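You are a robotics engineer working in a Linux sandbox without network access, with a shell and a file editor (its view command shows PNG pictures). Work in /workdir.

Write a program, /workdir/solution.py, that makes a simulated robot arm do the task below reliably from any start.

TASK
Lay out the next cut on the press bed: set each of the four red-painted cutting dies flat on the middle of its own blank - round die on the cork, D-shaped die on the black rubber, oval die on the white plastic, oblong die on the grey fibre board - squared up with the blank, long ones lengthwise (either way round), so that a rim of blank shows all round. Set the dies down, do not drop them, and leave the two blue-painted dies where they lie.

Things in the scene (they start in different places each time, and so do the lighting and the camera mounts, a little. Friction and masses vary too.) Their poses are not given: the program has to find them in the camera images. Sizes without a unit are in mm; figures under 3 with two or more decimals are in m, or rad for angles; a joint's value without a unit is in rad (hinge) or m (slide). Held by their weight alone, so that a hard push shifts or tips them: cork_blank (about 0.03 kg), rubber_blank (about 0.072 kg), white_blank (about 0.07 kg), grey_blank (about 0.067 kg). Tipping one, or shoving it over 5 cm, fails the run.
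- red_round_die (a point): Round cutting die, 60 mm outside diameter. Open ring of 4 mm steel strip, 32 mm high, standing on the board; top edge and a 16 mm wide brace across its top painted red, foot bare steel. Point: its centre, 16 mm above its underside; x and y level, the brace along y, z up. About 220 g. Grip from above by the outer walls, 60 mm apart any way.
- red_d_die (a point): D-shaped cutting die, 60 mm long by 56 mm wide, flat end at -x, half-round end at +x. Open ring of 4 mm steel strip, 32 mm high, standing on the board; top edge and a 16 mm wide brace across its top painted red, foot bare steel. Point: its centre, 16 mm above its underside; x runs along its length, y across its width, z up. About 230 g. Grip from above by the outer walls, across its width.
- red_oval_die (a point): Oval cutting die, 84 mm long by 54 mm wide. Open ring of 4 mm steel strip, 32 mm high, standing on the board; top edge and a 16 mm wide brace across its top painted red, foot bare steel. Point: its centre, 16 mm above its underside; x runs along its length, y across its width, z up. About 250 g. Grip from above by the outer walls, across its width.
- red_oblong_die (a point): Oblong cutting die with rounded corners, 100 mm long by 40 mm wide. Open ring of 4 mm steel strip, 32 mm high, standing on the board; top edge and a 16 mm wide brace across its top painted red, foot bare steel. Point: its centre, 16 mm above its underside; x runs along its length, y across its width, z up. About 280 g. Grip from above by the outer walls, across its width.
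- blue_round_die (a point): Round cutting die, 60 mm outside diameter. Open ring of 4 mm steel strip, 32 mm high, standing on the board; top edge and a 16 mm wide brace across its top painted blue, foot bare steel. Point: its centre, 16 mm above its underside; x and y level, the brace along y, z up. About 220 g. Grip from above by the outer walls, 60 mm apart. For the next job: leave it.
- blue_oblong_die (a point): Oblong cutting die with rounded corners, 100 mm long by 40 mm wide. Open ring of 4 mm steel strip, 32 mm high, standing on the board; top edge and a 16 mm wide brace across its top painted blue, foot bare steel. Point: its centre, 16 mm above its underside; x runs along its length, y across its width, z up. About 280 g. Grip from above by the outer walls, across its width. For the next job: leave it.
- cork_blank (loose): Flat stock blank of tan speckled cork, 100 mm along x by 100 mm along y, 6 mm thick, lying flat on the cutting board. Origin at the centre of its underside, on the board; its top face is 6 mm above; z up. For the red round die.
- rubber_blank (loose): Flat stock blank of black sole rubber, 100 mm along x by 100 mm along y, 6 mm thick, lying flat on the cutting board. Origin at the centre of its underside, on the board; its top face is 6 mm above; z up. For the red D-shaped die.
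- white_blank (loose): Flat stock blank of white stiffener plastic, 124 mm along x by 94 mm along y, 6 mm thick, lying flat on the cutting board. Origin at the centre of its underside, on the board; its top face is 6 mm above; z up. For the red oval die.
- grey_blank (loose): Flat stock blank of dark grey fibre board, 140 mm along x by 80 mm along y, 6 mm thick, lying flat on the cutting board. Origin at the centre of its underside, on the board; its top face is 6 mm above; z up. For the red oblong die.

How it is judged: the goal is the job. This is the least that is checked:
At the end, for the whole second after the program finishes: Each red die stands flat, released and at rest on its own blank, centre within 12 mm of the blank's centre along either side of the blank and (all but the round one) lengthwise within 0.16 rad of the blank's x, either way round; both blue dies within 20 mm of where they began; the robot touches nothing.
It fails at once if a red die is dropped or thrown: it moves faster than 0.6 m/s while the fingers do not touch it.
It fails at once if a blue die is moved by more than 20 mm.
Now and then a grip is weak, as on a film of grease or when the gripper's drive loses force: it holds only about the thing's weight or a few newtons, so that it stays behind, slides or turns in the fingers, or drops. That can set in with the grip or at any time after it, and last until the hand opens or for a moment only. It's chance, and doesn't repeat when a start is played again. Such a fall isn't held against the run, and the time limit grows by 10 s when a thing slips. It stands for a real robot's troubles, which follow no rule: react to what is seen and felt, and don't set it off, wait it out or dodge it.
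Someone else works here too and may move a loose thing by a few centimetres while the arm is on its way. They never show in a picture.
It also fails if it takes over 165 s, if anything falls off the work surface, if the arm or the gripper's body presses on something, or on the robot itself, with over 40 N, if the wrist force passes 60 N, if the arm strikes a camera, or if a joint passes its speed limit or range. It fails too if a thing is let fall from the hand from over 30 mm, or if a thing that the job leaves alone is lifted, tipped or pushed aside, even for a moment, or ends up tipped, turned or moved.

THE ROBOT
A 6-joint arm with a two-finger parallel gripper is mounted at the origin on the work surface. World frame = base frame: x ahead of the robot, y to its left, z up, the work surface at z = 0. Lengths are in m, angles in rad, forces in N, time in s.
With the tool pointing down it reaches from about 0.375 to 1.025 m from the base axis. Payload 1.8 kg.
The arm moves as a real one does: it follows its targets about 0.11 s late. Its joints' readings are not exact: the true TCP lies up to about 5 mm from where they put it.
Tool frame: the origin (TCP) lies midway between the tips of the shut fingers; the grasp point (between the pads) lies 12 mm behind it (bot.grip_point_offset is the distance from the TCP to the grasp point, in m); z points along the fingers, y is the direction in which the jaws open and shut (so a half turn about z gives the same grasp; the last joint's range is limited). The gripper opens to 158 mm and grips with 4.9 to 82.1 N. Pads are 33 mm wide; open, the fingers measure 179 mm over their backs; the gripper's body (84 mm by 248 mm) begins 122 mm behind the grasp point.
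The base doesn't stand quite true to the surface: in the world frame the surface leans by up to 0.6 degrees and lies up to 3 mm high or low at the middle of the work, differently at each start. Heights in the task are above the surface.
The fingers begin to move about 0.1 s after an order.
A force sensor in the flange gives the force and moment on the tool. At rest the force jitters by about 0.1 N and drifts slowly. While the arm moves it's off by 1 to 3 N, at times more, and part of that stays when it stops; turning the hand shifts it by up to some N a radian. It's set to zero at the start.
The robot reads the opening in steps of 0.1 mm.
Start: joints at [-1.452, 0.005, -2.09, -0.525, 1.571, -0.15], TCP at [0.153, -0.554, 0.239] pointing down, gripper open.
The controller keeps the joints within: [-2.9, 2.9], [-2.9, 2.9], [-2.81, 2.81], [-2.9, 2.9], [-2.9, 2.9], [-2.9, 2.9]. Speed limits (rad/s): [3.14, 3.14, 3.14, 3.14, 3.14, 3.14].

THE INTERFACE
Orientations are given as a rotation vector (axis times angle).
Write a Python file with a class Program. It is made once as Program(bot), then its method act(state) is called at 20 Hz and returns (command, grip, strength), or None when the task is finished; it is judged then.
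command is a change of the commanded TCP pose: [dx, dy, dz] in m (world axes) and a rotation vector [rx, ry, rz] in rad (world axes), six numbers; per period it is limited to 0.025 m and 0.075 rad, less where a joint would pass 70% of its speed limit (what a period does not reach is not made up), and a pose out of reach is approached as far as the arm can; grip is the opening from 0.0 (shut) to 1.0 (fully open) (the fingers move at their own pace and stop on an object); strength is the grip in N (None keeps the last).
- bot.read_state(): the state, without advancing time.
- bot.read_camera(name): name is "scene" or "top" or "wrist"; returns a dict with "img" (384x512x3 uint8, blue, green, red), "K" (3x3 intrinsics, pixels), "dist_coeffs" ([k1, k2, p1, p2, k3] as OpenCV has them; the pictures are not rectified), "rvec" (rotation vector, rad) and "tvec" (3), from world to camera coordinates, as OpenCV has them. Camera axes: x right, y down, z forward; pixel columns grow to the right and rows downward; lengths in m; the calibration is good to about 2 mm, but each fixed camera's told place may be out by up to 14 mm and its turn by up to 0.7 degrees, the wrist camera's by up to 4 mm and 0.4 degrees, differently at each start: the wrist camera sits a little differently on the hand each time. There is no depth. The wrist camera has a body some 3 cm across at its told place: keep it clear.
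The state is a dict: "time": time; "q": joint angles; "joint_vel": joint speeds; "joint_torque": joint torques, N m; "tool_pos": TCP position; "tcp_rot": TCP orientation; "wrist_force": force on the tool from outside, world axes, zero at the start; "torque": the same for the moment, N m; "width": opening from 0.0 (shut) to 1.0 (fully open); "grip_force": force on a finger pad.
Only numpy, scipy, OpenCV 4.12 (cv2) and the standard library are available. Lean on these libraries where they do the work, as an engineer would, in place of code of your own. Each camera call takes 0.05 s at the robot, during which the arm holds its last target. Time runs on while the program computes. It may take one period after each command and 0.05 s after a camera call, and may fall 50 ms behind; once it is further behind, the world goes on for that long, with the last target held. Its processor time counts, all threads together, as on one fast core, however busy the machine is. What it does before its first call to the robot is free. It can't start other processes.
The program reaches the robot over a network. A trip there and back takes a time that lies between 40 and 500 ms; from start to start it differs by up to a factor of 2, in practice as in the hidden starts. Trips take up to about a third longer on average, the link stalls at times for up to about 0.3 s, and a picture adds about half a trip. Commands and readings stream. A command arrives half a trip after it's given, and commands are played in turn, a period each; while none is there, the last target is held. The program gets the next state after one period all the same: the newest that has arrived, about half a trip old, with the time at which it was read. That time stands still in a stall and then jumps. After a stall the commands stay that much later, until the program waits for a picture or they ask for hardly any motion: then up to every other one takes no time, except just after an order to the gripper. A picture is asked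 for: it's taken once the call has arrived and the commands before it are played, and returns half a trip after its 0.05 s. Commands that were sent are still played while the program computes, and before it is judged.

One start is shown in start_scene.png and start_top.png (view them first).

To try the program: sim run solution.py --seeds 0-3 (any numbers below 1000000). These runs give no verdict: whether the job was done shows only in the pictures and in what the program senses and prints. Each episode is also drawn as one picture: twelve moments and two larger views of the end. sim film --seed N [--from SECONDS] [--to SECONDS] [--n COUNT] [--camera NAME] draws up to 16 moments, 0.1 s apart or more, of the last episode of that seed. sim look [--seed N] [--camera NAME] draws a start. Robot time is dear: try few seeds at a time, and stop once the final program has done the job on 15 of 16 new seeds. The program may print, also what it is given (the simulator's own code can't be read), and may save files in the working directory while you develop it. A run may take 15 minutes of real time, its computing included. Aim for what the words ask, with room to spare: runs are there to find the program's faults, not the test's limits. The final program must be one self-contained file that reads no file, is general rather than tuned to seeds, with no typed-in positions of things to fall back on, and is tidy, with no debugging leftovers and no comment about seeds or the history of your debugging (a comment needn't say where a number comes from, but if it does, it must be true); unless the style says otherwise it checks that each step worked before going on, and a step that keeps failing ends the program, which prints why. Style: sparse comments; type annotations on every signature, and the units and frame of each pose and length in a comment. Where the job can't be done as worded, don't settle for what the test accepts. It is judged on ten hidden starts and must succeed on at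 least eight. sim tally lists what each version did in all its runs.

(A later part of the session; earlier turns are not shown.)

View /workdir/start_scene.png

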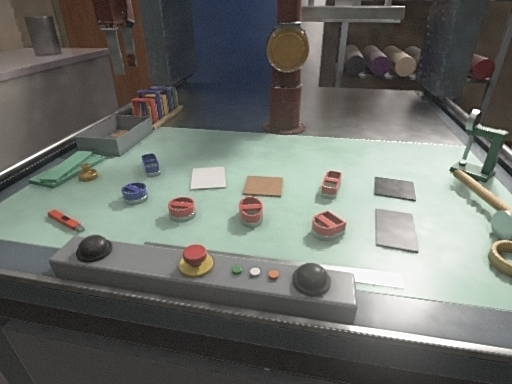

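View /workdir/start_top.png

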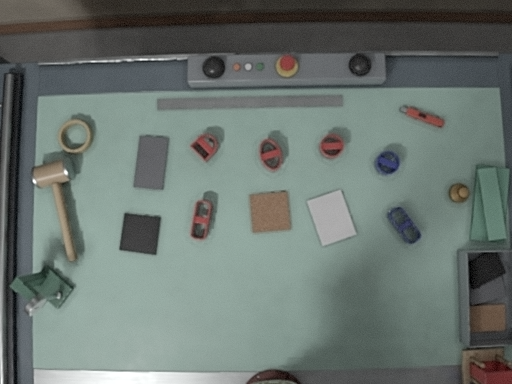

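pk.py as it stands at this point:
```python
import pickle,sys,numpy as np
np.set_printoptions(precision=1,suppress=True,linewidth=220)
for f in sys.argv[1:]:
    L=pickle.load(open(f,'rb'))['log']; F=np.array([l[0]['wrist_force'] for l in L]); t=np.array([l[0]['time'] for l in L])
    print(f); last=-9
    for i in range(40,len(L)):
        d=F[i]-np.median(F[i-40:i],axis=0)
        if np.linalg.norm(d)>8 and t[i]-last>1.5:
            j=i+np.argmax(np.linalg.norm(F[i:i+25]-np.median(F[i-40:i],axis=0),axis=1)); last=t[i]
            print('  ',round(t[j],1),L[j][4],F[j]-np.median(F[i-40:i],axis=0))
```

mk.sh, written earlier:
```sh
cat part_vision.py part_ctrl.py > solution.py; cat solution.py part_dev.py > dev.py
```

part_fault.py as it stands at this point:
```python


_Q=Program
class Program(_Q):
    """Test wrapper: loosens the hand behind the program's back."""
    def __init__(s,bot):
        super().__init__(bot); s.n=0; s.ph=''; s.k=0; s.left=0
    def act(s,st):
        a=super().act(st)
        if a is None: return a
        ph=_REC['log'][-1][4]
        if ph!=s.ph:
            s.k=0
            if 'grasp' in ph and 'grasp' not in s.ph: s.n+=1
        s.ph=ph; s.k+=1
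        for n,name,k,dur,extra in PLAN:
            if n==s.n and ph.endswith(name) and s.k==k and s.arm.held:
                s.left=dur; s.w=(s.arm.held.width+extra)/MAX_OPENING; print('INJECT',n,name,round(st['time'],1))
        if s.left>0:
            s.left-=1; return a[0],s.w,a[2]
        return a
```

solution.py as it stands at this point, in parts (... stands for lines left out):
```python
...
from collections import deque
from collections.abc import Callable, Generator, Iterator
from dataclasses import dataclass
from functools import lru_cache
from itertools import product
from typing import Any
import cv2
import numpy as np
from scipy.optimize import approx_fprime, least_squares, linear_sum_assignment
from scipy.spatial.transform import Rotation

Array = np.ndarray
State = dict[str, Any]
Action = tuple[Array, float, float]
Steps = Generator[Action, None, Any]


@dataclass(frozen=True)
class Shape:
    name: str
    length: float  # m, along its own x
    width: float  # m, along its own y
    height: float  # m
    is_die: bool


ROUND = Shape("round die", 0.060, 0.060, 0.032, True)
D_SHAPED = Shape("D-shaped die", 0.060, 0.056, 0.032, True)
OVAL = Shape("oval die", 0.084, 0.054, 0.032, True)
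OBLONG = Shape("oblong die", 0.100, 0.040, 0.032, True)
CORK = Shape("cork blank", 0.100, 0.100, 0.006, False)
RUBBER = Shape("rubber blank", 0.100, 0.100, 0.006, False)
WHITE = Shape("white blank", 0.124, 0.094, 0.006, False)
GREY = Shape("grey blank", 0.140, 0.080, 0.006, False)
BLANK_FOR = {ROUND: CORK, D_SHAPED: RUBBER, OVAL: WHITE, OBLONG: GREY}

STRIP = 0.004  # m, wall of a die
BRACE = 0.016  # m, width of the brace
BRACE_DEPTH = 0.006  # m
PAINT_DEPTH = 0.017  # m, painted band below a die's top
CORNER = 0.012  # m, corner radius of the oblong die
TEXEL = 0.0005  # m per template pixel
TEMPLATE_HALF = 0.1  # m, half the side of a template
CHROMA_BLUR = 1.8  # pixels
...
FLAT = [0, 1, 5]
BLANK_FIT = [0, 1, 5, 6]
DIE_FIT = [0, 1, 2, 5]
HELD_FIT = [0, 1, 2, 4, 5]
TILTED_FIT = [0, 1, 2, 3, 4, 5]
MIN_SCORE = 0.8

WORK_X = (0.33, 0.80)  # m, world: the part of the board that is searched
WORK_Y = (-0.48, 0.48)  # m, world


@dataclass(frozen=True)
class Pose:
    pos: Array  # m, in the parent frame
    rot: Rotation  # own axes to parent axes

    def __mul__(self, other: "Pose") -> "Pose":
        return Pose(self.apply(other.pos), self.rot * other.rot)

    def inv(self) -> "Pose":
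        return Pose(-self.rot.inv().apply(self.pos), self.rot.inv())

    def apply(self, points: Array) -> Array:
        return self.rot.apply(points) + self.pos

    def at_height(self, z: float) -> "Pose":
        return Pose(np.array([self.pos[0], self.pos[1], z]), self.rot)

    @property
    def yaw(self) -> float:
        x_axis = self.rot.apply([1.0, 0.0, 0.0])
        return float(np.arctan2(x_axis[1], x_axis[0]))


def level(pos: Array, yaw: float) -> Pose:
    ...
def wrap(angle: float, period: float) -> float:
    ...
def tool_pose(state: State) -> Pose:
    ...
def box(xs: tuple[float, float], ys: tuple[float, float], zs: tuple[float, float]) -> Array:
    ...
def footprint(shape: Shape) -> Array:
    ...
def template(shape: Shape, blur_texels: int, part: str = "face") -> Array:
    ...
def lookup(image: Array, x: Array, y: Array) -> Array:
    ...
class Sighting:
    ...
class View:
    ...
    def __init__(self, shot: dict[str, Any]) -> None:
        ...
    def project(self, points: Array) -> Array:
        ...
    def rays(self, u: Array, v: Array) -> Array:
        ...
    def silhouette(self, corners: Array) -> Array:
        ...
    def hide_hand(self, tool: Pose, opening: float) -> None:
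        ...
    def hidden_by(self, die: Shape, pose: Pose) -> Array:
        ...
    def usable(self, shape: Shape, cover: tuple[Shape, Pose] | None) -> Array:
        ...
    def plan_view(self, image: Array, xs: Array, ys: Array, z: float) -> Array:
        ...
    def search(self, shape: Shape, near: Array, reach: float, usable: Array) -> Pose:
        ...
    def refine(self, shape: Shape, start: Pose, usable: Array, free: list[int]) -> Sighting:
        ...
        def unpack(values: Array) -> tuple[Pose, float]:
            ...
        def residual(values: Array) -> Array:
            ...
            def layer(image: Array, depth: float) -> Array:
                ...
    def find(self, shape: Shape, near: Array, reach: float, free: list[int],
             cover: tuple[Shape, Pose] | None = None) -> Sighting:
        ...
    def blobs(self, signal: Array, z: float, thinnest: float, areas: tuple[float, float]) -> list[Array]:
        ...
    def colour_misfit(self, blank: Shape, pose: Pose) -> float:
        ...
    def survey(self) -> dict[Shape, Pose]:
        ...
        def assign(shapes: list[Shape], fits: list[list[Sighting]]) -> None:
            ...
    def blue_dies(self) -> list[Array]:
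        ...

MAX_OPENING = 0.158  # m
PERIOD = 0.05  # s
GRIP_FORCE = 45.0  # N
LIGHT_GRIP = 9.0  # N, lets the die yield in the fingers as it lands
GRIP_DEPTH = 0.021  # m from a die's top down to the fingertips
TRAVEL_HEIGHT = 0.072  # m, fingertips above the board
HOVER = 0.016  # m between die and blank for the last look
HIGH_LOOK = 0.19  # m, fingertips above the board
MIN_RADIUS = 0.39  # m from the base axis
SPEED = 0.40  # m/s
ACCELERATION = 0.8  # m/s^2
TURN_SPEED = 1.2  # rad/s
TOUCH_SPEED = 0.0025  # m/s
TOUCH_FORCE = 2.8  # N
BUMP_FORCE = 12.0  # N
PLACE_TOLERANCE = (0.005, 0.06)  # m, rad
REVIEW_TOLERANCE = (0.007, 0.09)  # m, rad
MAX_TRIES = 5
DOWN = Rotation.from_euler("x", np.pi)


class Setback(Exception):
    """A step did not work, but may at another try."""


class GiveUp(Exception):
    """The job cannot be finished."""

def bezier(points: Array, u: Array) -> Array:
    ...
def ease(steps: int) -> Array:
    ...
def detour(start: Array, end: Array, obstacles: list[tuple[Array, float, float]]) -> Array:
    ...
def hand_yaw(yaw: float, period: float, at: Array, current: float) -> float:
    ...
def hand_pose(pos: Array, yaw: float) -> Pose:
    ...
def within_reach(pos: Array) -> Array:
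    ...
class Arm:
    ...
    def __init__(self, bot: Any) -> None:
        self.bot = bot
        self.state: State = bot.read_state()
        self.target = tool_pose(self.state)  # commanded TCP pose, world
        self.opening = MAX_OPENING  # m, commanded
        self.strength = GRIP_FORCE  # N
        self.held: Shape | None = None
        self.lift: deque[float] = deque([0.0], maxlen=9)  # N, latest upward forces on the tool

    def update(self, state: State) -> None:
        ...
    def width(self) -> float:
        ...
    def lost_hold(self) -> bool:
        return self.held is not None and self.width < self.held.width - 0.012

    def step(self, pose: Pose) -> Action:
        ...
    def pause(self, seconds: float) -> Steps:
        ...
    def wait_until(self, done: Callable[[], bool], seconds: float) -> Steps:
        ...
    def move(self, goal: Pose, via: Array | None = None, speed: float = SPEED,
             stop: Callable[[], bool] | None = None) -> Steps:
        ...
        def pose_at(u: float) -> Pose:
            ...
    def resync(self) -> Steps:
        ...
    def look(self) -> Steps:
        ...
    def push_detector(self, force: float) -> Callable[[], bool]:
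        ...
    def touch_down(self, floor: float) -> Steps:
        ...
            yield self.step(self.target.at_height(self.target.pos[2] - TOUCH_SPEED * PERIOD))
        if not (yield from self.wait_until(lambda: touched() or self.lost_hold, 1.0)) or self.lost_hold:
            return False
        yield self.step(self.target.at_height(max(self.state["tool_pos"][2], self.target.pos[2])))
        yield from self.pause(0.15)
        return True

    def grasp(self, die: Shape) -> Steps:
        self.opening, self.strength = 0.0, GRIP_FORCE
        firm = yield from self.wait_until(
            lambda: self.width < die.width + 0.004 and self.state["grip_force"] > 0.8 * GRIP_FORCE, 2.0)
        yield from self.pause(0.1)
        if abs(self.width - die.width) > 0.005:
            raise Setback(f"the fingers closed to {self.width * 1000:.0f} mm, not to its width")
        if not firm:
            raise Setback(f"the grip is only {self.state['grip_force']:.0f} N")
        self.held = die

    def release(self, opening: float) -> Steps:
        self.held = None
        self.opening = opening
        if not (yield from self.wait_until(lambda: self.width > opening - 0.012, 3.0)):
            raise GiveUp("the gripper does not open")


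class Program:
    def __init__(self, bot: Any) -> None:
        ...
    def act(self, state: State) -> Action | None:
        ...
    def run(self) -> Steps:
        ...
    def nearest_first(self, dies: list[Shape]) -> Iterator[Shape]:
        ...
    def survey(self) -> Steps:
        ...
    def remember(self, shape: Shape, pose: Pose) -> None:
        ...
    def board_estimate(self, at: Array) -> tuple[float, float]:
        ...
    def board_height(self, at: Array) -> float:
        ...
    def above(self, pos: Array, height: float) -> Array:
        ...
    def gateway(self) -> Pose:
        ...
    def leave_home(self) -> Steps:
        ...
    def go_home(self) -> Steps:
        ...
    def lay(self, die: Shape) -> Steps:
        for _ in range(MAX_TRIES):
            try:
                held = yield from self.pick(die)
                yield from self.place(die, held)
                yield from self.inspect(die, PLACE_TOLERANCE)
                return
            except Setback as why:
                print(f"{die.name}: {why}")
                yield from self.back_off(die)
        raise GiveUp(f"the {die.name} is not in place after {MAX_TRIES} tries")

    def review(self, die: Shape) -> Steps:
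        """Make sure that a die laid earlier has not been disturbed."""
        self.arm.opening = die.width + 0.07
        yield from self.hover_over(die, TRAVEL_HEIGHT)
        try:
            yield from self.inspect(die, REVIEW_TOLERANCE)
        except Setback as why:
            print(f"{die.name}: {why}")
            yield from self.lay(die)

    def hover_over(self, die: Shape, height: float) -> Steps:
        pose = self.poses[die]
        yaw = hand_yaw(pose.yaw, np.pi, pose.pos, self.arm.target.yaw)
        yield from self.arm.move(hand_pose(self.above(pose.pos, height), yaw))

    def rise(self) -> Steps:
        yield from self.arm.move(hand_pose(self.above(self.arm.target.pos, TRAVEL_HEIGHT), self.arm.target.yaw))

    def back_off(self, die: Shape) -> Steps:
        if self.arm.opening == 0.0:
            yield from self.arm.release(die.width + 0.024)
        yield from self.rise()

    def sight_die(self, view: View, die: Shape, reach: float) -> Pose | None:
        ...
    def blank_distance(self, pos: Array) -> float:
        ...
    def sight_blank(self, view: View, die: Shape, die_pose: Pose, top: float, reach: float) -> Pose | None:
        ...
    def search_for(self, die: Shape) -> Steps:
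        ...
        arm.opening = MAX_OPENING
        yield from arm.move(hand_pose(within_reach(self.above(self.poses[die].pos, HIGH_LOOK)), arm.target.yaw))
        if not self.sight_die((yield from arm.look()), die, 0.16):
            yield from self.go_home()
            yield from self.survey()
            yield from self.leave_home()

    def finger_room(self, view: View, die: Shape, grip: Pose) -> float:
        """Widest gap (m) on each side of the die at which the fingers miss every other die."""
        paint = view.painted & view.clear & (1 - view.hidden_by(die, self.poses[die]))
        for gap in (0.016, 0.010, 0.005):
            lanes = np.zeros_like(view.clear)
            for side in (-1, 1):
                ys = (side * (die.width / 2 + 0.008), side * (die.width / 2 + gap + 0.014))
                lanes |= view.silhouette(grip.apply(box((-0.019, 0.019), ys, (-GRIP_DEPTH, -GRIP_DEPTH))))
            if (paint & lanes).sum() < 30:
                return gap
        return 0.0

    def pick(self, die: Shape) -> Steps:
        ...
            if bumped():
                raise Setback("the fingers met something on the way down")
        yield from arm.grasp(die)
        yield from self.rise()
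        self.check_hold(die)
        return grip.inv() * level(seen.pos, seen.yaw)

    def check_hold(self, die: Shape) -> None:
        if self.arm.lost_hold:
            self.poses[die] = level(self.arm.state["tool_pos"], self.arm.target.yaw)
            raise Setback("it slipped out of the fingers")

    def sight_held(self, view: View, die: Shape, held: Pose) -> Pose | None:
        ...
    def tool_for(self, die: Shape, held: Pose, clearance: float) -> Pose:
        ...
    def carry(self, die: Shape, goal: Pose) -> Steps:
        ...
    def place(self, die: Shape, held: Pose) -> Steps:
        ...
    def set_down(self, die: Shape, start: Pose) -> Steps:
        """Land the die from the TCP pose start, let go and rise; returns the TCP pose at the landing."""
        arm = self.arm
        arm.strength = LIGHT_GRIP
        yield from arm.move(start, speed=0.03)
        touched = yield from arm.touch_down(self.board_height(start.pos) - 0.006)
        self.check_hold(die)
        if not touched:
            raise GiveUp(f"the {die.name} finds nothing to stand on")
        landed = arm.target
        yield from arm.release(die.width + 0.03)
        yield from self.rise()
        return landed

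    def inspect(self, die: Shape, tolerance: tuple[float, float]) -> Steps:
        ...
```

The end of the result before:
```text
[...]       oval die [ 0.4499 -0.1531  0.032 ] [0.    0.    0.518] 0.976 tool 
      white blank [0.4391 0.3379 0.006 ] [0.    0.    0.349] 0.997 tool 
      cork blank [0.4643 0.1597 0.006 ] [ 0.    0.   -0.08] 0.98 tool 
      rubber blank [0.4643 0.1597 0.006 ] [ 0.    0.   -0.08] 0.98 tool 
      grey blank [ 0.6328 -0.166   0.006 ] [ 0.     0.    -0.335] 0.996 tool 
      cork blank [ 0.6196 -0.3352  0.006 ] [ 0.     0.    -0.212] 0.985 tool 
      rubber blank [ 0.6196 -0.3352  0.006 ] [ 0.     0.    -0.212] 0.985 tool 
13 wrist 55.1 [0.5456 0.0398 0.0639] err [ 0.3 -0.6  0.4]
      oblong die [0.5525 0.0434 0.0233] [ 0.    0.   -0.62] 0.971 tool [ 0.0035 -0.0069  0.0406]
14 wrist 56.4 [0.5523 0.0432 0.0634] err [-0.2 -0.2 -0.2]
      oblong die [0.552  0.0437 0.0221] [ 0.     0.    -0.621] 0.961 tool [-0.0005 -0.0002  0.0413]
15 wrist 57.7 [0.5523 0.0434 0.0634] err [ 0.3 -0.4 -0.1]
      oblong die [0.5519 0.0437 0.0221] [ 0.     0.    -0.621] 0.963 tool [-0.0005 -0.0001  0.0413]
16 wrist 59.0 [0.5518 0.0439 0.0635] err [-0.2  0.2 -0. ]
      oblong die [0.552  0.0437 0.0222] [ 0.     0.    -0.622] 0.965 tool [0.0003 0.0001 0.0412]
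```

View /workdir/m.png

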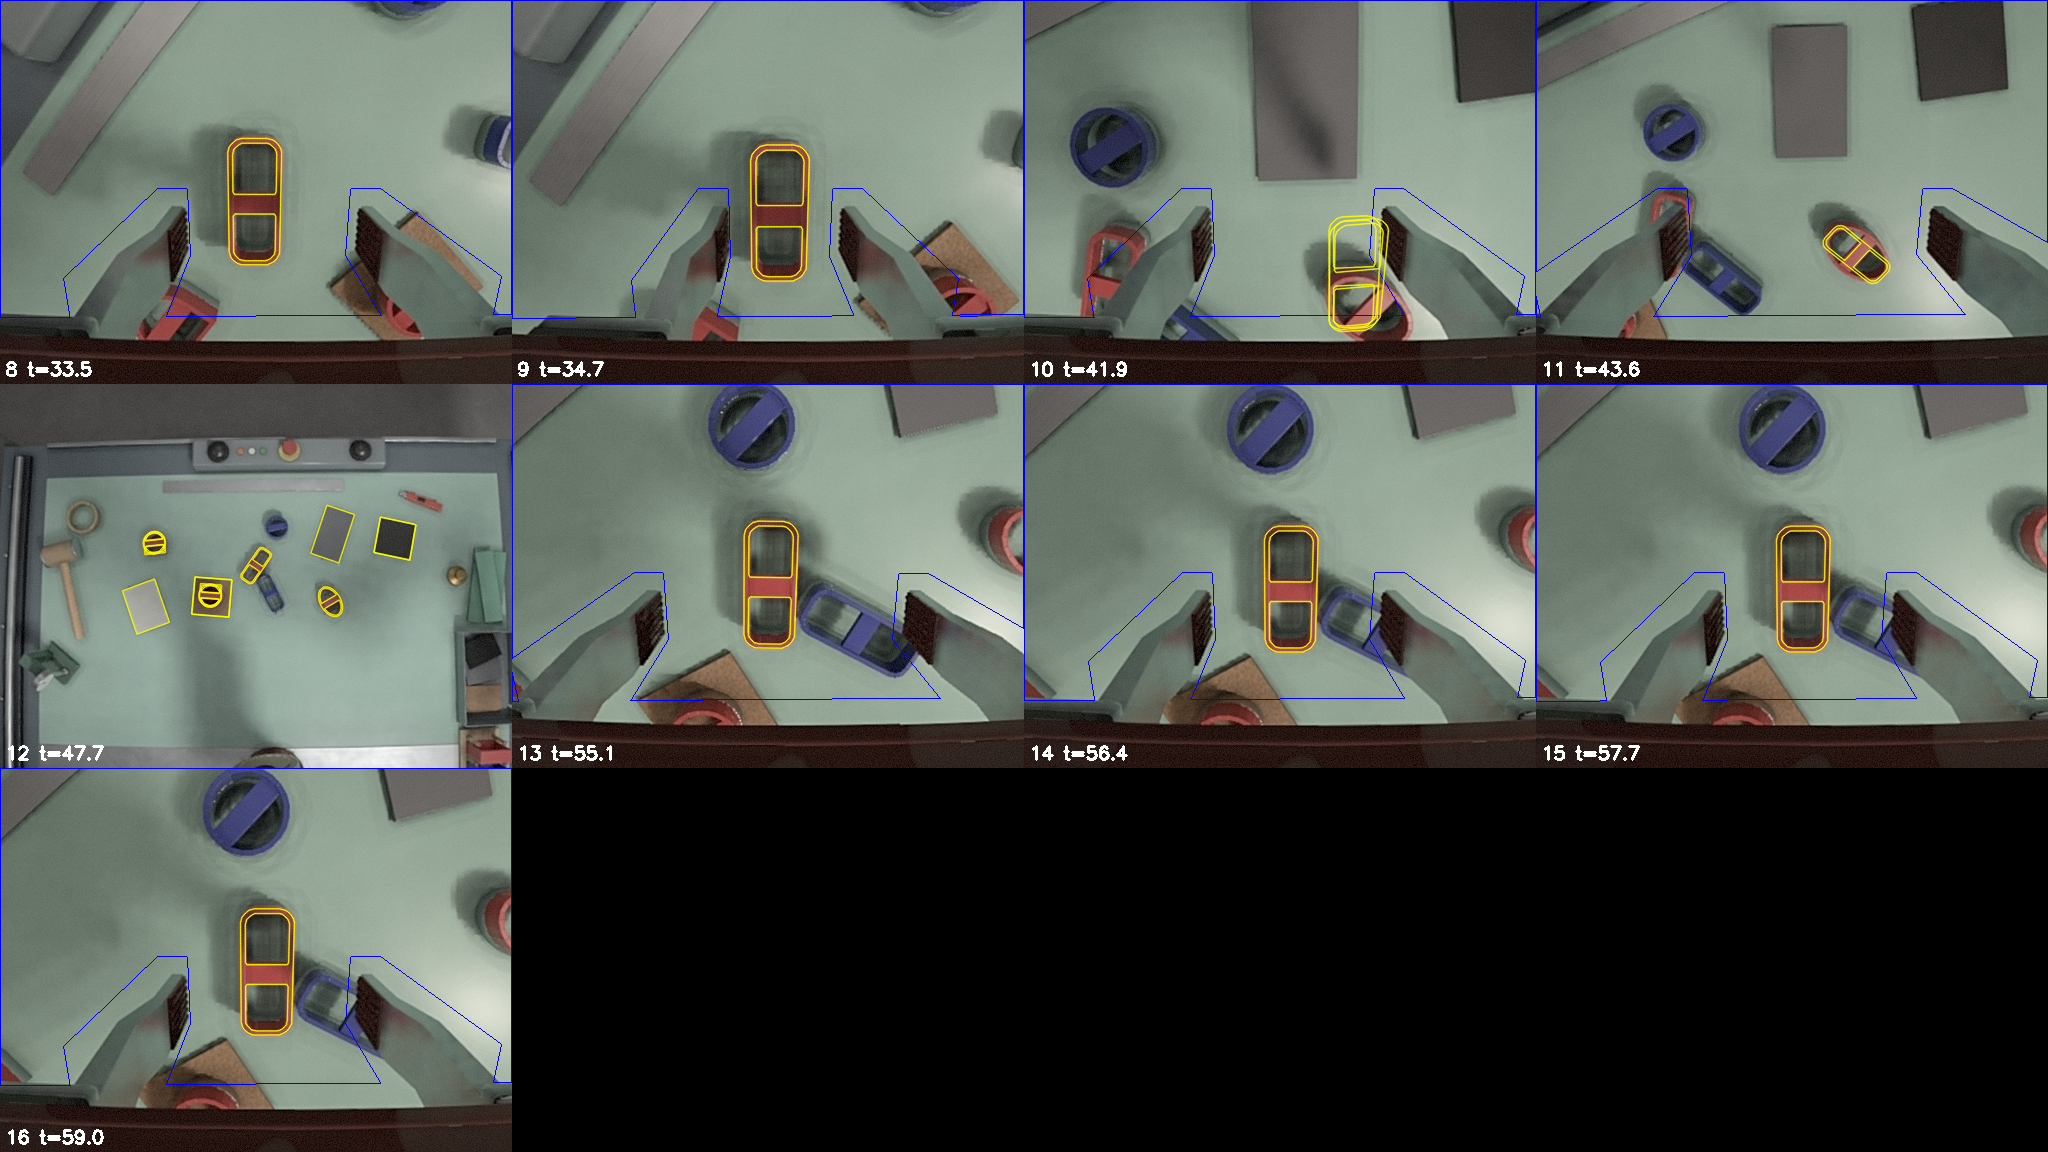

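```bash
cd /workdir; python3 - <<'E'
def sub(s,a,b):
    assert s.count(a)==1,(s.count(a),a); return s.replace(a,b)
s=open('part_ctrl.py').read()
s=sub(s,"class Setback(",'''@dataclass(frozen=True)
class Grip:
    span: float  # m between the fingers
    turn: float = 0.0  # rad from the die's x to the hand's
    shift: float = 0.0  # m along the die's x


# The first grip is the best; the others are for a die that lies close beside another.
GRIPS = {
    ROUND: [Grip(ROUND.width, turn) for turn in np.radians([0, 90, 45, -45])],
    D_SHAPED: [Grip(D_SHAPED.width), Grip(D_SHAPED.length, np.pi / 2)],
    OVAL: [Grip(OVAL.width), Grip(OVAL.length, np.pi / 2)],
    OBLONG: [Grip(OBLONG.width), Grip(OBLONG.length, np.pi / 2),
             Grip(OBLONG.width, shift=0.025), Grip(OBLONG.width, shift=-0.025)],
}


class Setback(''')
s=sub(s,"        self.held: Shape | None = None\n","        self.span = 0.0  # m, width of the last thing gripped\n        self.holding = False\n")
s=sub(s,"self.held is not None and self.width < self.held.width - 0.012","self.holding and self.width < self.span - 0.012")
s=sub(s,"""    def grasp(self, die: Shape) -> Steps:
        self.opening, self.strength = 0.0, GRIP_FORCE""","""    def grasp(self, span: float) -> Steps:
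        self.span, self.opening, self.strength = span, 0.0, GRIP_FORCE""")
s=sub(s,"self.width < die.width + 0.004","self.width < span + 0.004")
s=sub(s,"abs(self.width - die.width)","abs(self.width - span)")
s=sub(s,"self.held = die","self.holding = True")
s=sub(s,"""    def release(self, opening: float) -> Steps:
        self.held = None
        self.opening = opening
        if not (yield from self.wait_until(lambda: self.width > opening - 0.012, 3.0)):""","""    def release(self) -> Steps:
        self.holding = False
        self.opening = self.span + 0.02
        if not (yield from self.wait_until(lambda: self.width > self.span + 0.012, 3.0)):""")
s=sub(s,"arm.release(die.width + 0.03)","arm.release()")
s=sub(s,"arm.release(die.width + 0.024)","arm.release()")
s=sub(s,"self.span + 0.02\n","self.span + 0.026\n")
s=sub(s,"def back_off(self, die: Shape)","def back_off(self)"); s=sub(s,"self.back_off(die)","self.back_off()")
s=sub(s,"""        self.arm.opening = die.width + 0.07
        yield from self.hover_over(die, TRAVEL_HEIGHT)""","""        self.arm.opening = die.width + LOOK_GAP
        yield from self.hover(self.grip_pose(die, GRIPS[die][0]), TRAVEL_HEIGHT)""")
s=sub(s,"HOVER = 0.016","LOOK_GAP = 0.07  # m of extra opening that keeps the fingers out of the view\nHOVER = 0.016")
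a=s.index("    def hover_over("); b=s.index("    def rise(")
s=s[:a]+'''    def grip_pose(self, die: Shape, grip: Grip) -> Pose:
        """TCP pose (world) for a grip on the die where it was last seen."""
        pose = level(self.poses[die].pos, self.poses[die].yaw)
        yaw = hand_yaw(pose.yaw + grip.turn, np.pi, pose.pos, self.arm.target.yaw)
        return hand_pose(pose.apply(np.array([grip.shift, 0.0, -GRIP_DEPTH])), yaw)

    def hover(self, pose: Pose, height: float) -> Steps:
        """Move the TCP to height (m) over the board at pose (world), pointing down."""
        yield from self.arm.move(hand_pose(self.above(pose.pos, height), pose.yaw))

'''+s[b:]
s=sub(s,"yield from self.arm.move(hand_pose(self.above(self.arm.target.pos, TRAVEL_HEIGHT), self.arm.target.yaw))","yield from self.hover(self.arm.target, TRAVEL_HEIGHT)")
a=s.index("    def finger_room("); b=s.index("    def check_hold(")
s=s[:a]+'''    def finger_room(self, view: View, die: Shape, grip: Grip) -> float:
        """Widest gap (m) on each side of the die at which the fingers miss every other die."""
        paint = view.painted & view.clear & (1 - view.hidden_by(die, self.poses[die]))
        tool = self.grip_pose(die, grip)
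        for gap in (0.016, 0.009):
            lanes = np.zeros_like(view.clear)
            for side in (-1, 1):
                ys = (side * (grip.span / 2 + 0.005), side * (grip.span / 2 + gap + 0.016))
                lanes |= view.silhouette(tool.apply(box((-0.021, 0.021), ys, (-GRIP_DEPTH, -GRIP_DEPTH))))
            if (paint & lanes).sum() < 30:
                return gap
        return 0.0

    def line_up(self, die: Shape, grip: Grip) -> Steps:
        """Bring the open fingers just over the die; returns False if there is no room for this grip."""
        arm = self.arm
        arm.opening = grip.span + LOOK_GAP
        height, gap = TRAVEL_HEIGHT, np.inf  # m
        for _ in range(6):
            yield from self.hover(self.grip_pose(die, grip), height)
            view = yield from arm.look()
            seen = self.sight_die(view, die, 0.07)
            if not seen:
                yield from self.search_for(die)
                height = TRAVEL_HEIGHT
                continue
            gap = min(gap, self.finger_room(view, die, grip))
            if not gap:
                yield from self.rise()
                return False
            arm.opening = grip.span + 2 * gap
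            goal = self.grip_pose(die, grip)
            if (np.linalg.norm((goal.pos - arm.target.pos)[:2]) < 0.004 and abs(goal.yaw - arm.target.yaw) < 0.08
                    and arm.width < arm.opening + 0.003):
                return True
            height = seen.pos[2] - self.board_height(seen.pos) + 0.02
        raise Setback("cannot line up over it")

    def pick(self, die: Shape) -> Steps:
        """Grasp and lift a die; returns its pose in the tool frame."""
        arm = self.arm
        for grip in GRIPS[die]:
            if (yield from self.line_up(die, grip)):
                break
        else:
            raise Setback("there is no room for the fingers beside it")
        pose, goal = self.poses[die], self.grip_pose(die, grip)
        if self.blank_distance(pose.pos) > 0.11:
            self.board_points.append(pose.pos - [0, 0, die.height])
        bumped = arm.push_detector(BUMP_FORCE)
        # The halt just below the die's top limits the push if a finger lands on it.
        for depth in (0.002, GRIP_DEPTH):
            yield from arm.move(goal.at_height(pose.pos[2] - depth), speed=0.06, stop=bumped)
            yield from arm.wait_until(lambda: bumped() or arm.state["tool_pos"][2] < arm.target.pos[2] + 0.0015, 0.8)
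            if bumped():
                raise Setback("the fingers met something on the way down")
        yield from arm.grasp(grip.span)
        yield from self.rise()
        self.check_hold(die)
        return goal.inv() * level(pose.pos, pose.yaw)

'''+s[b:]
s=sub(s,"            self.poses[die] = level(self.arm.state[\"tool_pos\"], self.arm.target.yaw)","            self.poses[die] = level(self.arm.state[\"tool_pos\"], self.arm.target.yaw)")
open('part_ctrl.py','w').write(s)
s=open('part_fault.py').read().replace("s.arm.held.width","s.arm.span").replace("s.arm.held","s.arm.holding"); open('part_fault.py','w').write(s)
E
sh mk.sh
(cat dev.py part_fault.py; echo "PLAN=[(1,'pick/rise/hover/move',1,12,.002),(3,'carry/move',22,6,.003),(5,'place/move',8,4,.001)]") > f1.py
(cat dev.py part_fault.py; echo "PLAN=[(2,'carry/move',10,1,.0006),(3,'set_down/move',1,5,.002),(4,'carry/move',12,1,.0015)]
GRIPS[OVAL].reverse(); GRIPS[OBLONG].reverse(); GRIPS[D_SHAPED].reverse(); GRIPS[ROUND].reverse()") > f2.py
sim run f1.py --seeds 11 > o1.txt; sim run f2.py --seeds 13 > o2.txt; cat o1.txt o2.txt; python3 pk.py $(cat o1.txt o2.txt | grep -o 'd/r.*pkl')
```

```text
seed 11: ran (125.37 s, 3.48 s of it while the program computed)
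  peaks (forces smoothed over 0.04 s; joint_speed as a share of its limit): {'wrist_N': 15.64, 'joint_speed': 0.37}
  printed:
    INJECT 1 pick/rise/hover/move 10.6
    round die: it slipped out of the fingers
    round die: 3.4 mm and 0.000 rad off the middle of the cork blank
    INJECT 3 carry/move 37.4
    oblong die: it slipped out of the fingers
    oblong die: 1.6 mm and 0.001 rad off the middle of the grey blank
    INJECT 5 place/move 81.1
    oval die: it slipped out of the fingers
    oval die: 2.3 mm and 0.016 rad off the middle of the white blank
    D-shaped die: 0.6 mm and 0.022 rad off the middle of the rubber blank
    oblong die: 0.8 mm and 0.002 rad off the middle of the grey blank
    round die: 3.4 mm and 0.000 rad off the middle of the cork blank
    oval die: 2.2 mm and 0.016 rad off the middle of the white blank
    Done: all four red dies stand on their blanks.
    d/r218415206.pkl
seed 11 drawn, picture: /workdir/pics/film_17_11.png
1 run
seed 13: ran (99.87 s, 2.12 s of it while the program computed)
  peaks (forces smoothed over 0.04 s; joint_speed as a share of its limit): {'wrist_N': 18.03, 'joint_speed': 0.48}; upsets: ['red_round_die_body was moved 32 mm at 24.4 s']
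  printed:
    oblong die: 1.3 mm and 0.012 rad off the middle of the grey blank
    INJECT 2 carry/move 30.8
    D-shaped die: 1.4 mm and 0.007 rad off the middle of the rubber blank
    INJECT 3 set_down/move 52.1
    round die: 1.5 mm and 0.000 rad off the middle of the cork blank
    INJECT 4 carry/move 63.8
    oval die: it slipped out of the fingers
    oval die: 2.5 mm and 0.001 rad off the middle of the white blank
    round die: 1.5 mm and 0.000 rad off the middle of the cork blank
    D-shaped die: 0.5 mm and 0.014 rad off the middle of the rubber blank
    oblong die: 1.3 mm and 0.014 rad off the middle of the grey blank
    Done: all four red dies stand on their blanks.
    d/r218759268.pkl
seed 13 drawn, picture: /workdir/pics/film_18_13.png
1 run
d/r218415206.pkl
   10.5 lay/pick/grasp/wait_until [ 6.2  5.4 -2.2]
   28.4 lay/place/set_down/release/wait_until [-2.9  0.2 10.8]
   45.0 lay/pick/line_up/search_for/go_home/move [ 7.5  4.  -0.5]
   82.8 lay/back_off/release/wait_until [-4.6 -4.1 21.5]
   114.6 lay/place/set_down/release/wait_until [-3.5  2.1  9.2]
d/r218759268.pkl
   53.5 lay/place/set_down/touch_down/pause [-5.6 -3.9 21.4]
   87.0 lay/place/set_down/release/wait_until [-2.9 -0.4 11.9]
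```

```bash
cd /workdir; python3 an.py log d/r218415206.pkl 81 83.6 | cut -c1-150;  python3 an.py pics d/r218759268.pkl 8 75 | cut -c1-130
```

View /workdir/m.png

```text
81.03 lay/place/move [0.4177 0.3294 0.0648] [0.4014 0.324  0.0653] w 53.2 gf 45.0 F [ 2.   2.  -3.7]
81.08 lay/place/move [0.4239 0.3314 0.0638] [0.4014 0.324  0.0653] w 53.2 gf 45.0 F [ 1.8  1.5 -3.8]
81.12 lay/place/move [0.4302 0.3333 0.0619] [0.4014 0.324  0.0653] w 53.2 gf 45.0 F [ 1.9  1.9 -3.9]
81.17 lay/place/move [0.4359 0.3351 0.0586] [0.4013 0.324  0.0653] w 53.2 gf 45.0 F [ 1.9  2.  -3.8]
81.2 lay/place/move [0.4405 0.3365 0.054 ] [0.4014 0.324  0.0653] w 53.2 gf 45.0 F [ 1.9  1.8 -4. ]
81.25 lay/place/move [0.4439 0.3375 0.0481] [0.4013 0.324  0.0653] w 53.2 gf 45.0 F [ 2.   1.6 -4.2]
81.31 lay/place/move [0.4459 0.3382 0.0418] [0.4013 0.324  0.0653] w 53.2 gf 45.0 F [ 1.7  2.  -3.8]
81.37 lay/place/move [0.447  0.3385 0.0357] [0.4016 0.3242 0.0654] w 53.2 gf 45.0 F [ 0.   0.8 -3.9]
81.42 lay/place/move [0.4474 0.3386 0.0309] [0.4051 0.3265 0.0663] w 53.2 gf 45.0 F [-0.4  2.3 -4.4]
81.47 lay/place/move [0.4475 0.3387 0.0278] [0.4109 0.3294 0.0675] w 53.2 gf 45.0 F [ 0.9  1.8 -3.6]
81.53 lay/place/move [0.4475 0.3387 0.0264] [0.4169 0.3324 0.0677] w 53.2 gf 45.0 F [ 1.   2.3 -2.2]
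81.57 lay/place/move [0.4475 0.3387 0.0262] [0.4221 0.3342 0.0667] w 53.2 gf 45.0 F [ 2.3  2.5 -2.9]
81.61 lay/place/look/pause [0.4475 0.3387 0.0262] [0.4276 0.3355 0.0651] w 54.1 gf 0.0 F [ 1.3  1.6 -0.3]
81.64 lay/place/look/pause [0.4475 0.3387 0.0262] [0.432  0.3367 0.0635] w 54.6 gf 0.0 F [2.4 2.3 0.9]
81.68 lay/place/look/pause [0.4475 0.3387 0.0262] [0.4363 0.3377 0.0602] w 54.8 gf 0.0 F [3.3 2.5 0.2]
81.73 lay/place/look/pause [0.4475 0.3387 0.0262] [0.4398 0.3384 0.0545] w 54.9 gf 0.0 F [2.4 2.2 0.3]
81.83 lay/place/look/pause [0.4475 0.3387 0.0262] [0.4446 0.3395 0.042 ] w 46.7 gf 0.0 F [2.2 1.5 0.1]
81.88 lay/place/look/pause [0.4475 0.3387 0.0262] [0.4454 0.3395 0.0358] w 34.2 gf 0.0 F [ 3.1  2.2 -0.3]
81.91 lay/place/look/pause [0.4475 0.3387 0.0262] [0.4454 0.3394 0.033 ] w 27.2 gf 0.0 F [ 2.2  2.5 -1.8]
81.96 lay/back_off/release/wait_until [0.4475 0.3387 0.0262] [0.4452 0.3416 0.0296] w 12.7 gf 10.6 F [-5.6  3.9 15.3]
82.53 lay/back_off/release/wait_until [0.4475 0.3387 0.0262] [0.4514 0.3425 0.0308] w 0.4 gf 14.9 F [-0.1  0.7 15.3]
82.58 lay/back_off/release/wait_until [0.4475 0.3387 0.0262] [0.4514 0.3425 0.0308] w 0.4 gf 14.8 F [ 0.2  1.  14.9]
82.64 lay/back_off/release/wait_until [0.4475 0.3387 0.0262] [0.4515 0.3425 0.0308] w 0.4 gf 14.9 F [ 0.1  1.1 15. ]
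82.69 lay/back_off/release/wait_until [0.4475 0.3387 0.0262] [0.4514 0.3425 0.0308] w 0.4 gf 14.9 F [ 0.1  1.2 15.1]
82.74 lay/back_off/release/wait_until [0.4475 0.3387 0.0262] [0.4514 0.3425 0.0308] w 0.4 gf 14.8 F [-0.   1.5 14.9]
82.79 lay/back_off/release/wait_until [0.4475 0.3387 0.0262] [0.4514 0.3425 0.0308] w 0.8 gf 9.5 F [ 0.4  1.2 14.3]
82.84 lay/back_off/release/wait_until [0.4475 0.3387 0.0262] [0.4508 0.3411 0.0296] w 8.7 gf 14.0 F [-2.6 -2.1 17.6]
82.88 lay/back_off/release/wait_until [0.4475 0.3387 0.0262] [0.4517 0.3392 0.0298] w 19.1 gf 1.6 F [ 3.4 -3.7  1.8]
82.93 lay/back_off/release/wait_until [0.4475 0.3387 0.0262] [0.4519 0.34   0.0297] w 32.9 gf 4.5 F [ 4.6 -1.4  8.7]
82.98 lay/back_off/release/wait_until [0.4475 0.3387 0.0262] [0.4507 0.3408 0.0295] w 47.6 gf 7.3 F [-0.6 -0.1 11.9]
83.03 lay/back_off/release/wait_until [0.4475 0.3387 0.0262] [0.4515 0.3402 0.0298] w 60.1 gf 2.8 F [ 3.5 -1.5  5.4]
83.09 lay/back_off/rise/hover/move [0.4475 0.3387 0.0265] [0.4511 0.3414 0.0298] w 74.8 gf 4.9 F [2.5 1.8 8.1]
83.14 lay/back_off/rise/hover/move [0.4475 0.3387 0.028 ] [0.4507 0.3417 0.0298] w 78.2 gf 3.7 F [1.6 2.7 6.8]
83.18 lay/back_off/rise/hover/move [0.4475 0.3387 0.0313] [0.4507 0.3415 0.0296] w 79.3 gf 4.7 F [1.4 1.  7.9]
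83.22 lay/back_off/rise/hover/move [0.4475 0.3387 0.0362] [0.4508 0.3413 0.0297] w 79.7 gf 4.4 F [1.7 0.7 7.6]
83.28 lay/back_off/rise/hover/move [0.4475 0.3387 0.0424] [0.4508 0.3414 0.0297] w 79.9 gf 3.9 F [2.2 1.4 6.9]
83.33 lay/back_off/rise/hover/move [0.4475 0.3387 0.049 ] [0.4508 0.3413 0.0296] w 80.0 gf 4.4 F [2.2 1.  7.7]
83.37 lay/back_off/rise/hover/move [0.4475 0.3387 0.0552] [0.4508 0.3414 0.0297] w 80.0 gf 4.1 F [1.9 1.6 6.9]
83.42 lay/back_off/rise/hover/move [0.4475 0.3387 0.0602] [0.4508 0.3414 0.0297] w 80.0 gf 4.2 F [2.1 1.2 7.2]
83.49 lay/back_off/rise/hover/move [0.4475 0.3387 0.0635] [0.4507 0.3413 0.0297] w 80.0 gf 3.2 F [3.3 2.5 5.3]
83.53 lay/back_off/rise/hover/move [0.4475 0.3387 0.065 ] [0.45   0.3411 0.0299] w 80.0 gf 1.1 F [4.  4.1 1.7]
83.59 lay/back_off/rise/hover/move [0.4475 0.3387 0.0652] [0.4462 0.3385 0.0314] w 80.0 gf 0.0 F [ 1.1  2.  -2.9]
2 wrist 8.4 [ 0.4439 -0.3028  0.049 ] err [-0.4 -0.4 -0.3]
      oblong die [ 0.4574 -0.3235  0.0296] [ 0.     0.    -1.015] 0.975 tool [ 0.0247 -0.0007  0.0194]
3 wrist 14.3 [ 0.5592 -0.3078  0.0697] err [-0.1 -0.  -0. ]
      oblong die [ 0.5846 -0.3084  0.092 ] [ 0.    -0.     0.033] 0.942 tool [ 0.0253  0.0014 -0.0223]
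      oblong die [ 0.5846 -0.3084  0.0926] [ 0.    -0.007  0.033] 0.941 tool [ 0.0254  0.0014 -0.0228]
      grey blank [ 0.6107 -0.313   0.0038] [0.    0.    0.032] 0.994 tool [0.0513 0.0068 0.066 ]
4 wrist 16.0 [ 0.5854 -0.3127  0.0303] err [-0.1 -0.4 -0.4]
      oblong die [ 0.6109 -0.3136  0.0524] [0.    0.001 0.041] 0.959 tool [ 0.0254  0.0017 -0.0221]
      oblong die [ 0.6109 -0.3135  0.0533] [ 0.    -0.023  0.039] 0.959 tool [ 0.0254  0.0016 -0.023 ]
      grey blank [ 0.6106 -0.313   0.0038] [0.    0.    0.032] 0.992 tool [0.0252 0.0011 0.0265]
5 wrist 22.5 [ 0.5856 -0.3127  0.0706] err [ 0.2 -0.7  0.8]
      oblong die [ 0.6115 -0.3142  0.0356] [0.    0.    0.019] 0.968 tool [0.0258 0.0021 0.035 ]
      grey blank [ 0.6111 -0.313   0.0033] [0.    0.    0.031] 0.989 tool [0.0254 0.0008 0.0673]
6 wrist 25.5 [ 0.6716 -0.143   0.0695] err [-0.1 -0.3  0.1]
      D-shaped die [ 0.6595 -0.1487  0.0286] [ 0.     0.    -0.244] 0.983 tool [-0.0083 -0.0105  0.0408]
7 wrist 26.9 [ 0.6591 -0.1487  0.0481] err [-0.4 -0.  -0.6]
      D-shaped die [ 0.6594 -0.149   0.0281] [ 0.     0.    -0.245] 0.984 tool [-0.0002  0.0003  0.02  ]
8 wrist 32.5 [ 0.6759 -0.0469  0.0686] err [-0.1 -0.6  0.1]
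      D-shaped die [ 0.6781 -0.0457  0.0906] [-0.    -0.001 -0.102] 0.95 tool [ 0.0013  0.0021 -0.0219]
      D-shaped die [ 0.6783 -0.0458  0.0903] [-0.     0.026 -0.109] 0.951 tool [ 0.0012  0.0023 -0.0217]
      rubber blank [ 0.6659 -0.0125  0.0026] [ 0.     0.    -0.072] 0.957 tool [ 0.0333 -0.013   0.0661]
9 wrist 34.3 [ 0.6636 -0.0136  0.0297] err [-0.1 -0.2  0.1]
      D-shaped die [ 0.6659 -0.0121  0.0522] [ 0.    -0.    -0.071] 0.973 tool [ 0.0016  0.0022 -0.0225]
      D-shaped die [ 0.666  -0.012   0.0525] [ 0.     0.012 -0.073] 0.972 tool [ 0.0017  0.0023 -0.0228]
      rubber blank [ 0.6655 -0.013   0.0026] [ 0.     0.    -0.079] 0.959 tool [0.0007 0.0018 0.0271]
10 wrist 38.7 [ 0.6628 -0.0143  0.0689] err [-0.3 -0.5  0.3]
      D-shaped die [ 0.6658 -0.013   0.0398] [ 0.     0.    -0.069] 0.977 tool [0.0015 0.0029 0.0291]
      rubber blank [ 0.6657 -0.0126  0.005 ] [ 0.     0.    -0.075] 0.966 tool [0.0019 0.0028 0.0639]
11 wrist 43.4 [0.4994 0.027  0.0714] err [-0.1 -0.2  0.1]
      round die [ 0.4646 -0.0071  0.0296] [ 0.     0.    -0.073] 0.985 tool [0.0036 0.0486 0.0418]
12 wrist 44.9 [ 0.465  -0.0075  0.0499] err [ 0.4 -0.4  0.3]
      round die [ 0.4653 -0.0069  0.0309] [ 0.     0.    -0.066] 0.978 tool [-0.0003 -0.0006  0.019 ]
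13 wrist 50.9 [0.439  0.3673 0.0729] err [-0.5 -0.2 -0.1]
      round die [0.4367 0.3667 0.0938] [-0.    -0.    -0.124] 0.933 tool [-0.0009  0.0022 -0.0209]
      round die [0.4366 0.3669 0.0933] [-0.     0.017 -0.13 ] 0.93 tool [-0.001   0.0022 -0.0204]
      cork blank [0.4448 0.3228 0.0068] [ 0.     0.    -0.145] 0.991 tool [0.0393 0.0217 0.0661]
14 wrist 52.6 [0.4474 0.323  0.0342] err [ 0.3 -0.4  0.4]
      round die [0.4463 0.3225 0.0578] [ 0.001 -0.001 -0.172] 0.958 tool [-0.0002  0.0012 -0.0236]
      round die [0.4464 0.3225 0.058 ] [ 0.001 -0.004 -0.172] 0.959 tool [-0.0001  0.0012 -0.0238]
      cork blank [0.4447 0.323  0.0068] [ 0.     0.    -0.147] 0.982 tool [-0.0016  0.0022  0.0274]
15 wrist 55.5 [0.4462 0.3224 0.0729] err [-0.3 -0.4  0.1]
      round die [0.4445 0.3213 0.0395] [ 0.     0.    -0.141] 0.959 tool [-0.0001  0.002   0.0334]
      cork blank [0.4447 0.323  0.0068] [ 0.     0.    -0.149] 0.985 tool [-0.0014  0.0009  0.0661]
16 wrist 58.6 [ 0.4741 -0.1443  0.0703] err [-0.1  0.1 -0. ]
      oval die [ 0.4581 -0.1512  0.0288] [0.    0.    1.007] 0.988 tool [-0.0097  0.0145  0.0414]
17 wrist 59.9 [ 0.4578 -0.1515  0.0485] err [-0.3 -0.3 -0.3]
      oval die [ 0.4581 -0.1511  0.0287] [0.    0.    1.009] 0.974 tool [-0.     -0.0005  0.0198]
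18 wrist 69.5 [ 0.552  -0.0517  0.0705] err [-0.2 -0.3 -0. ]
      oval die [ 0.5157 -0.1118  0.0288] [0.    0.    0.919] 0.973 tool [-0.0619  0.0332  0.0416]
19 wrist 72.2 [ 0.5157 -0.1121  0.0489] err [-0.1 -0.2  0.1]
      oval die [ 0.513  -0.1103  0.029 ] [0.    0.    0.913] 0.974 tool [-0.0032  0.0002  0.0199]
```

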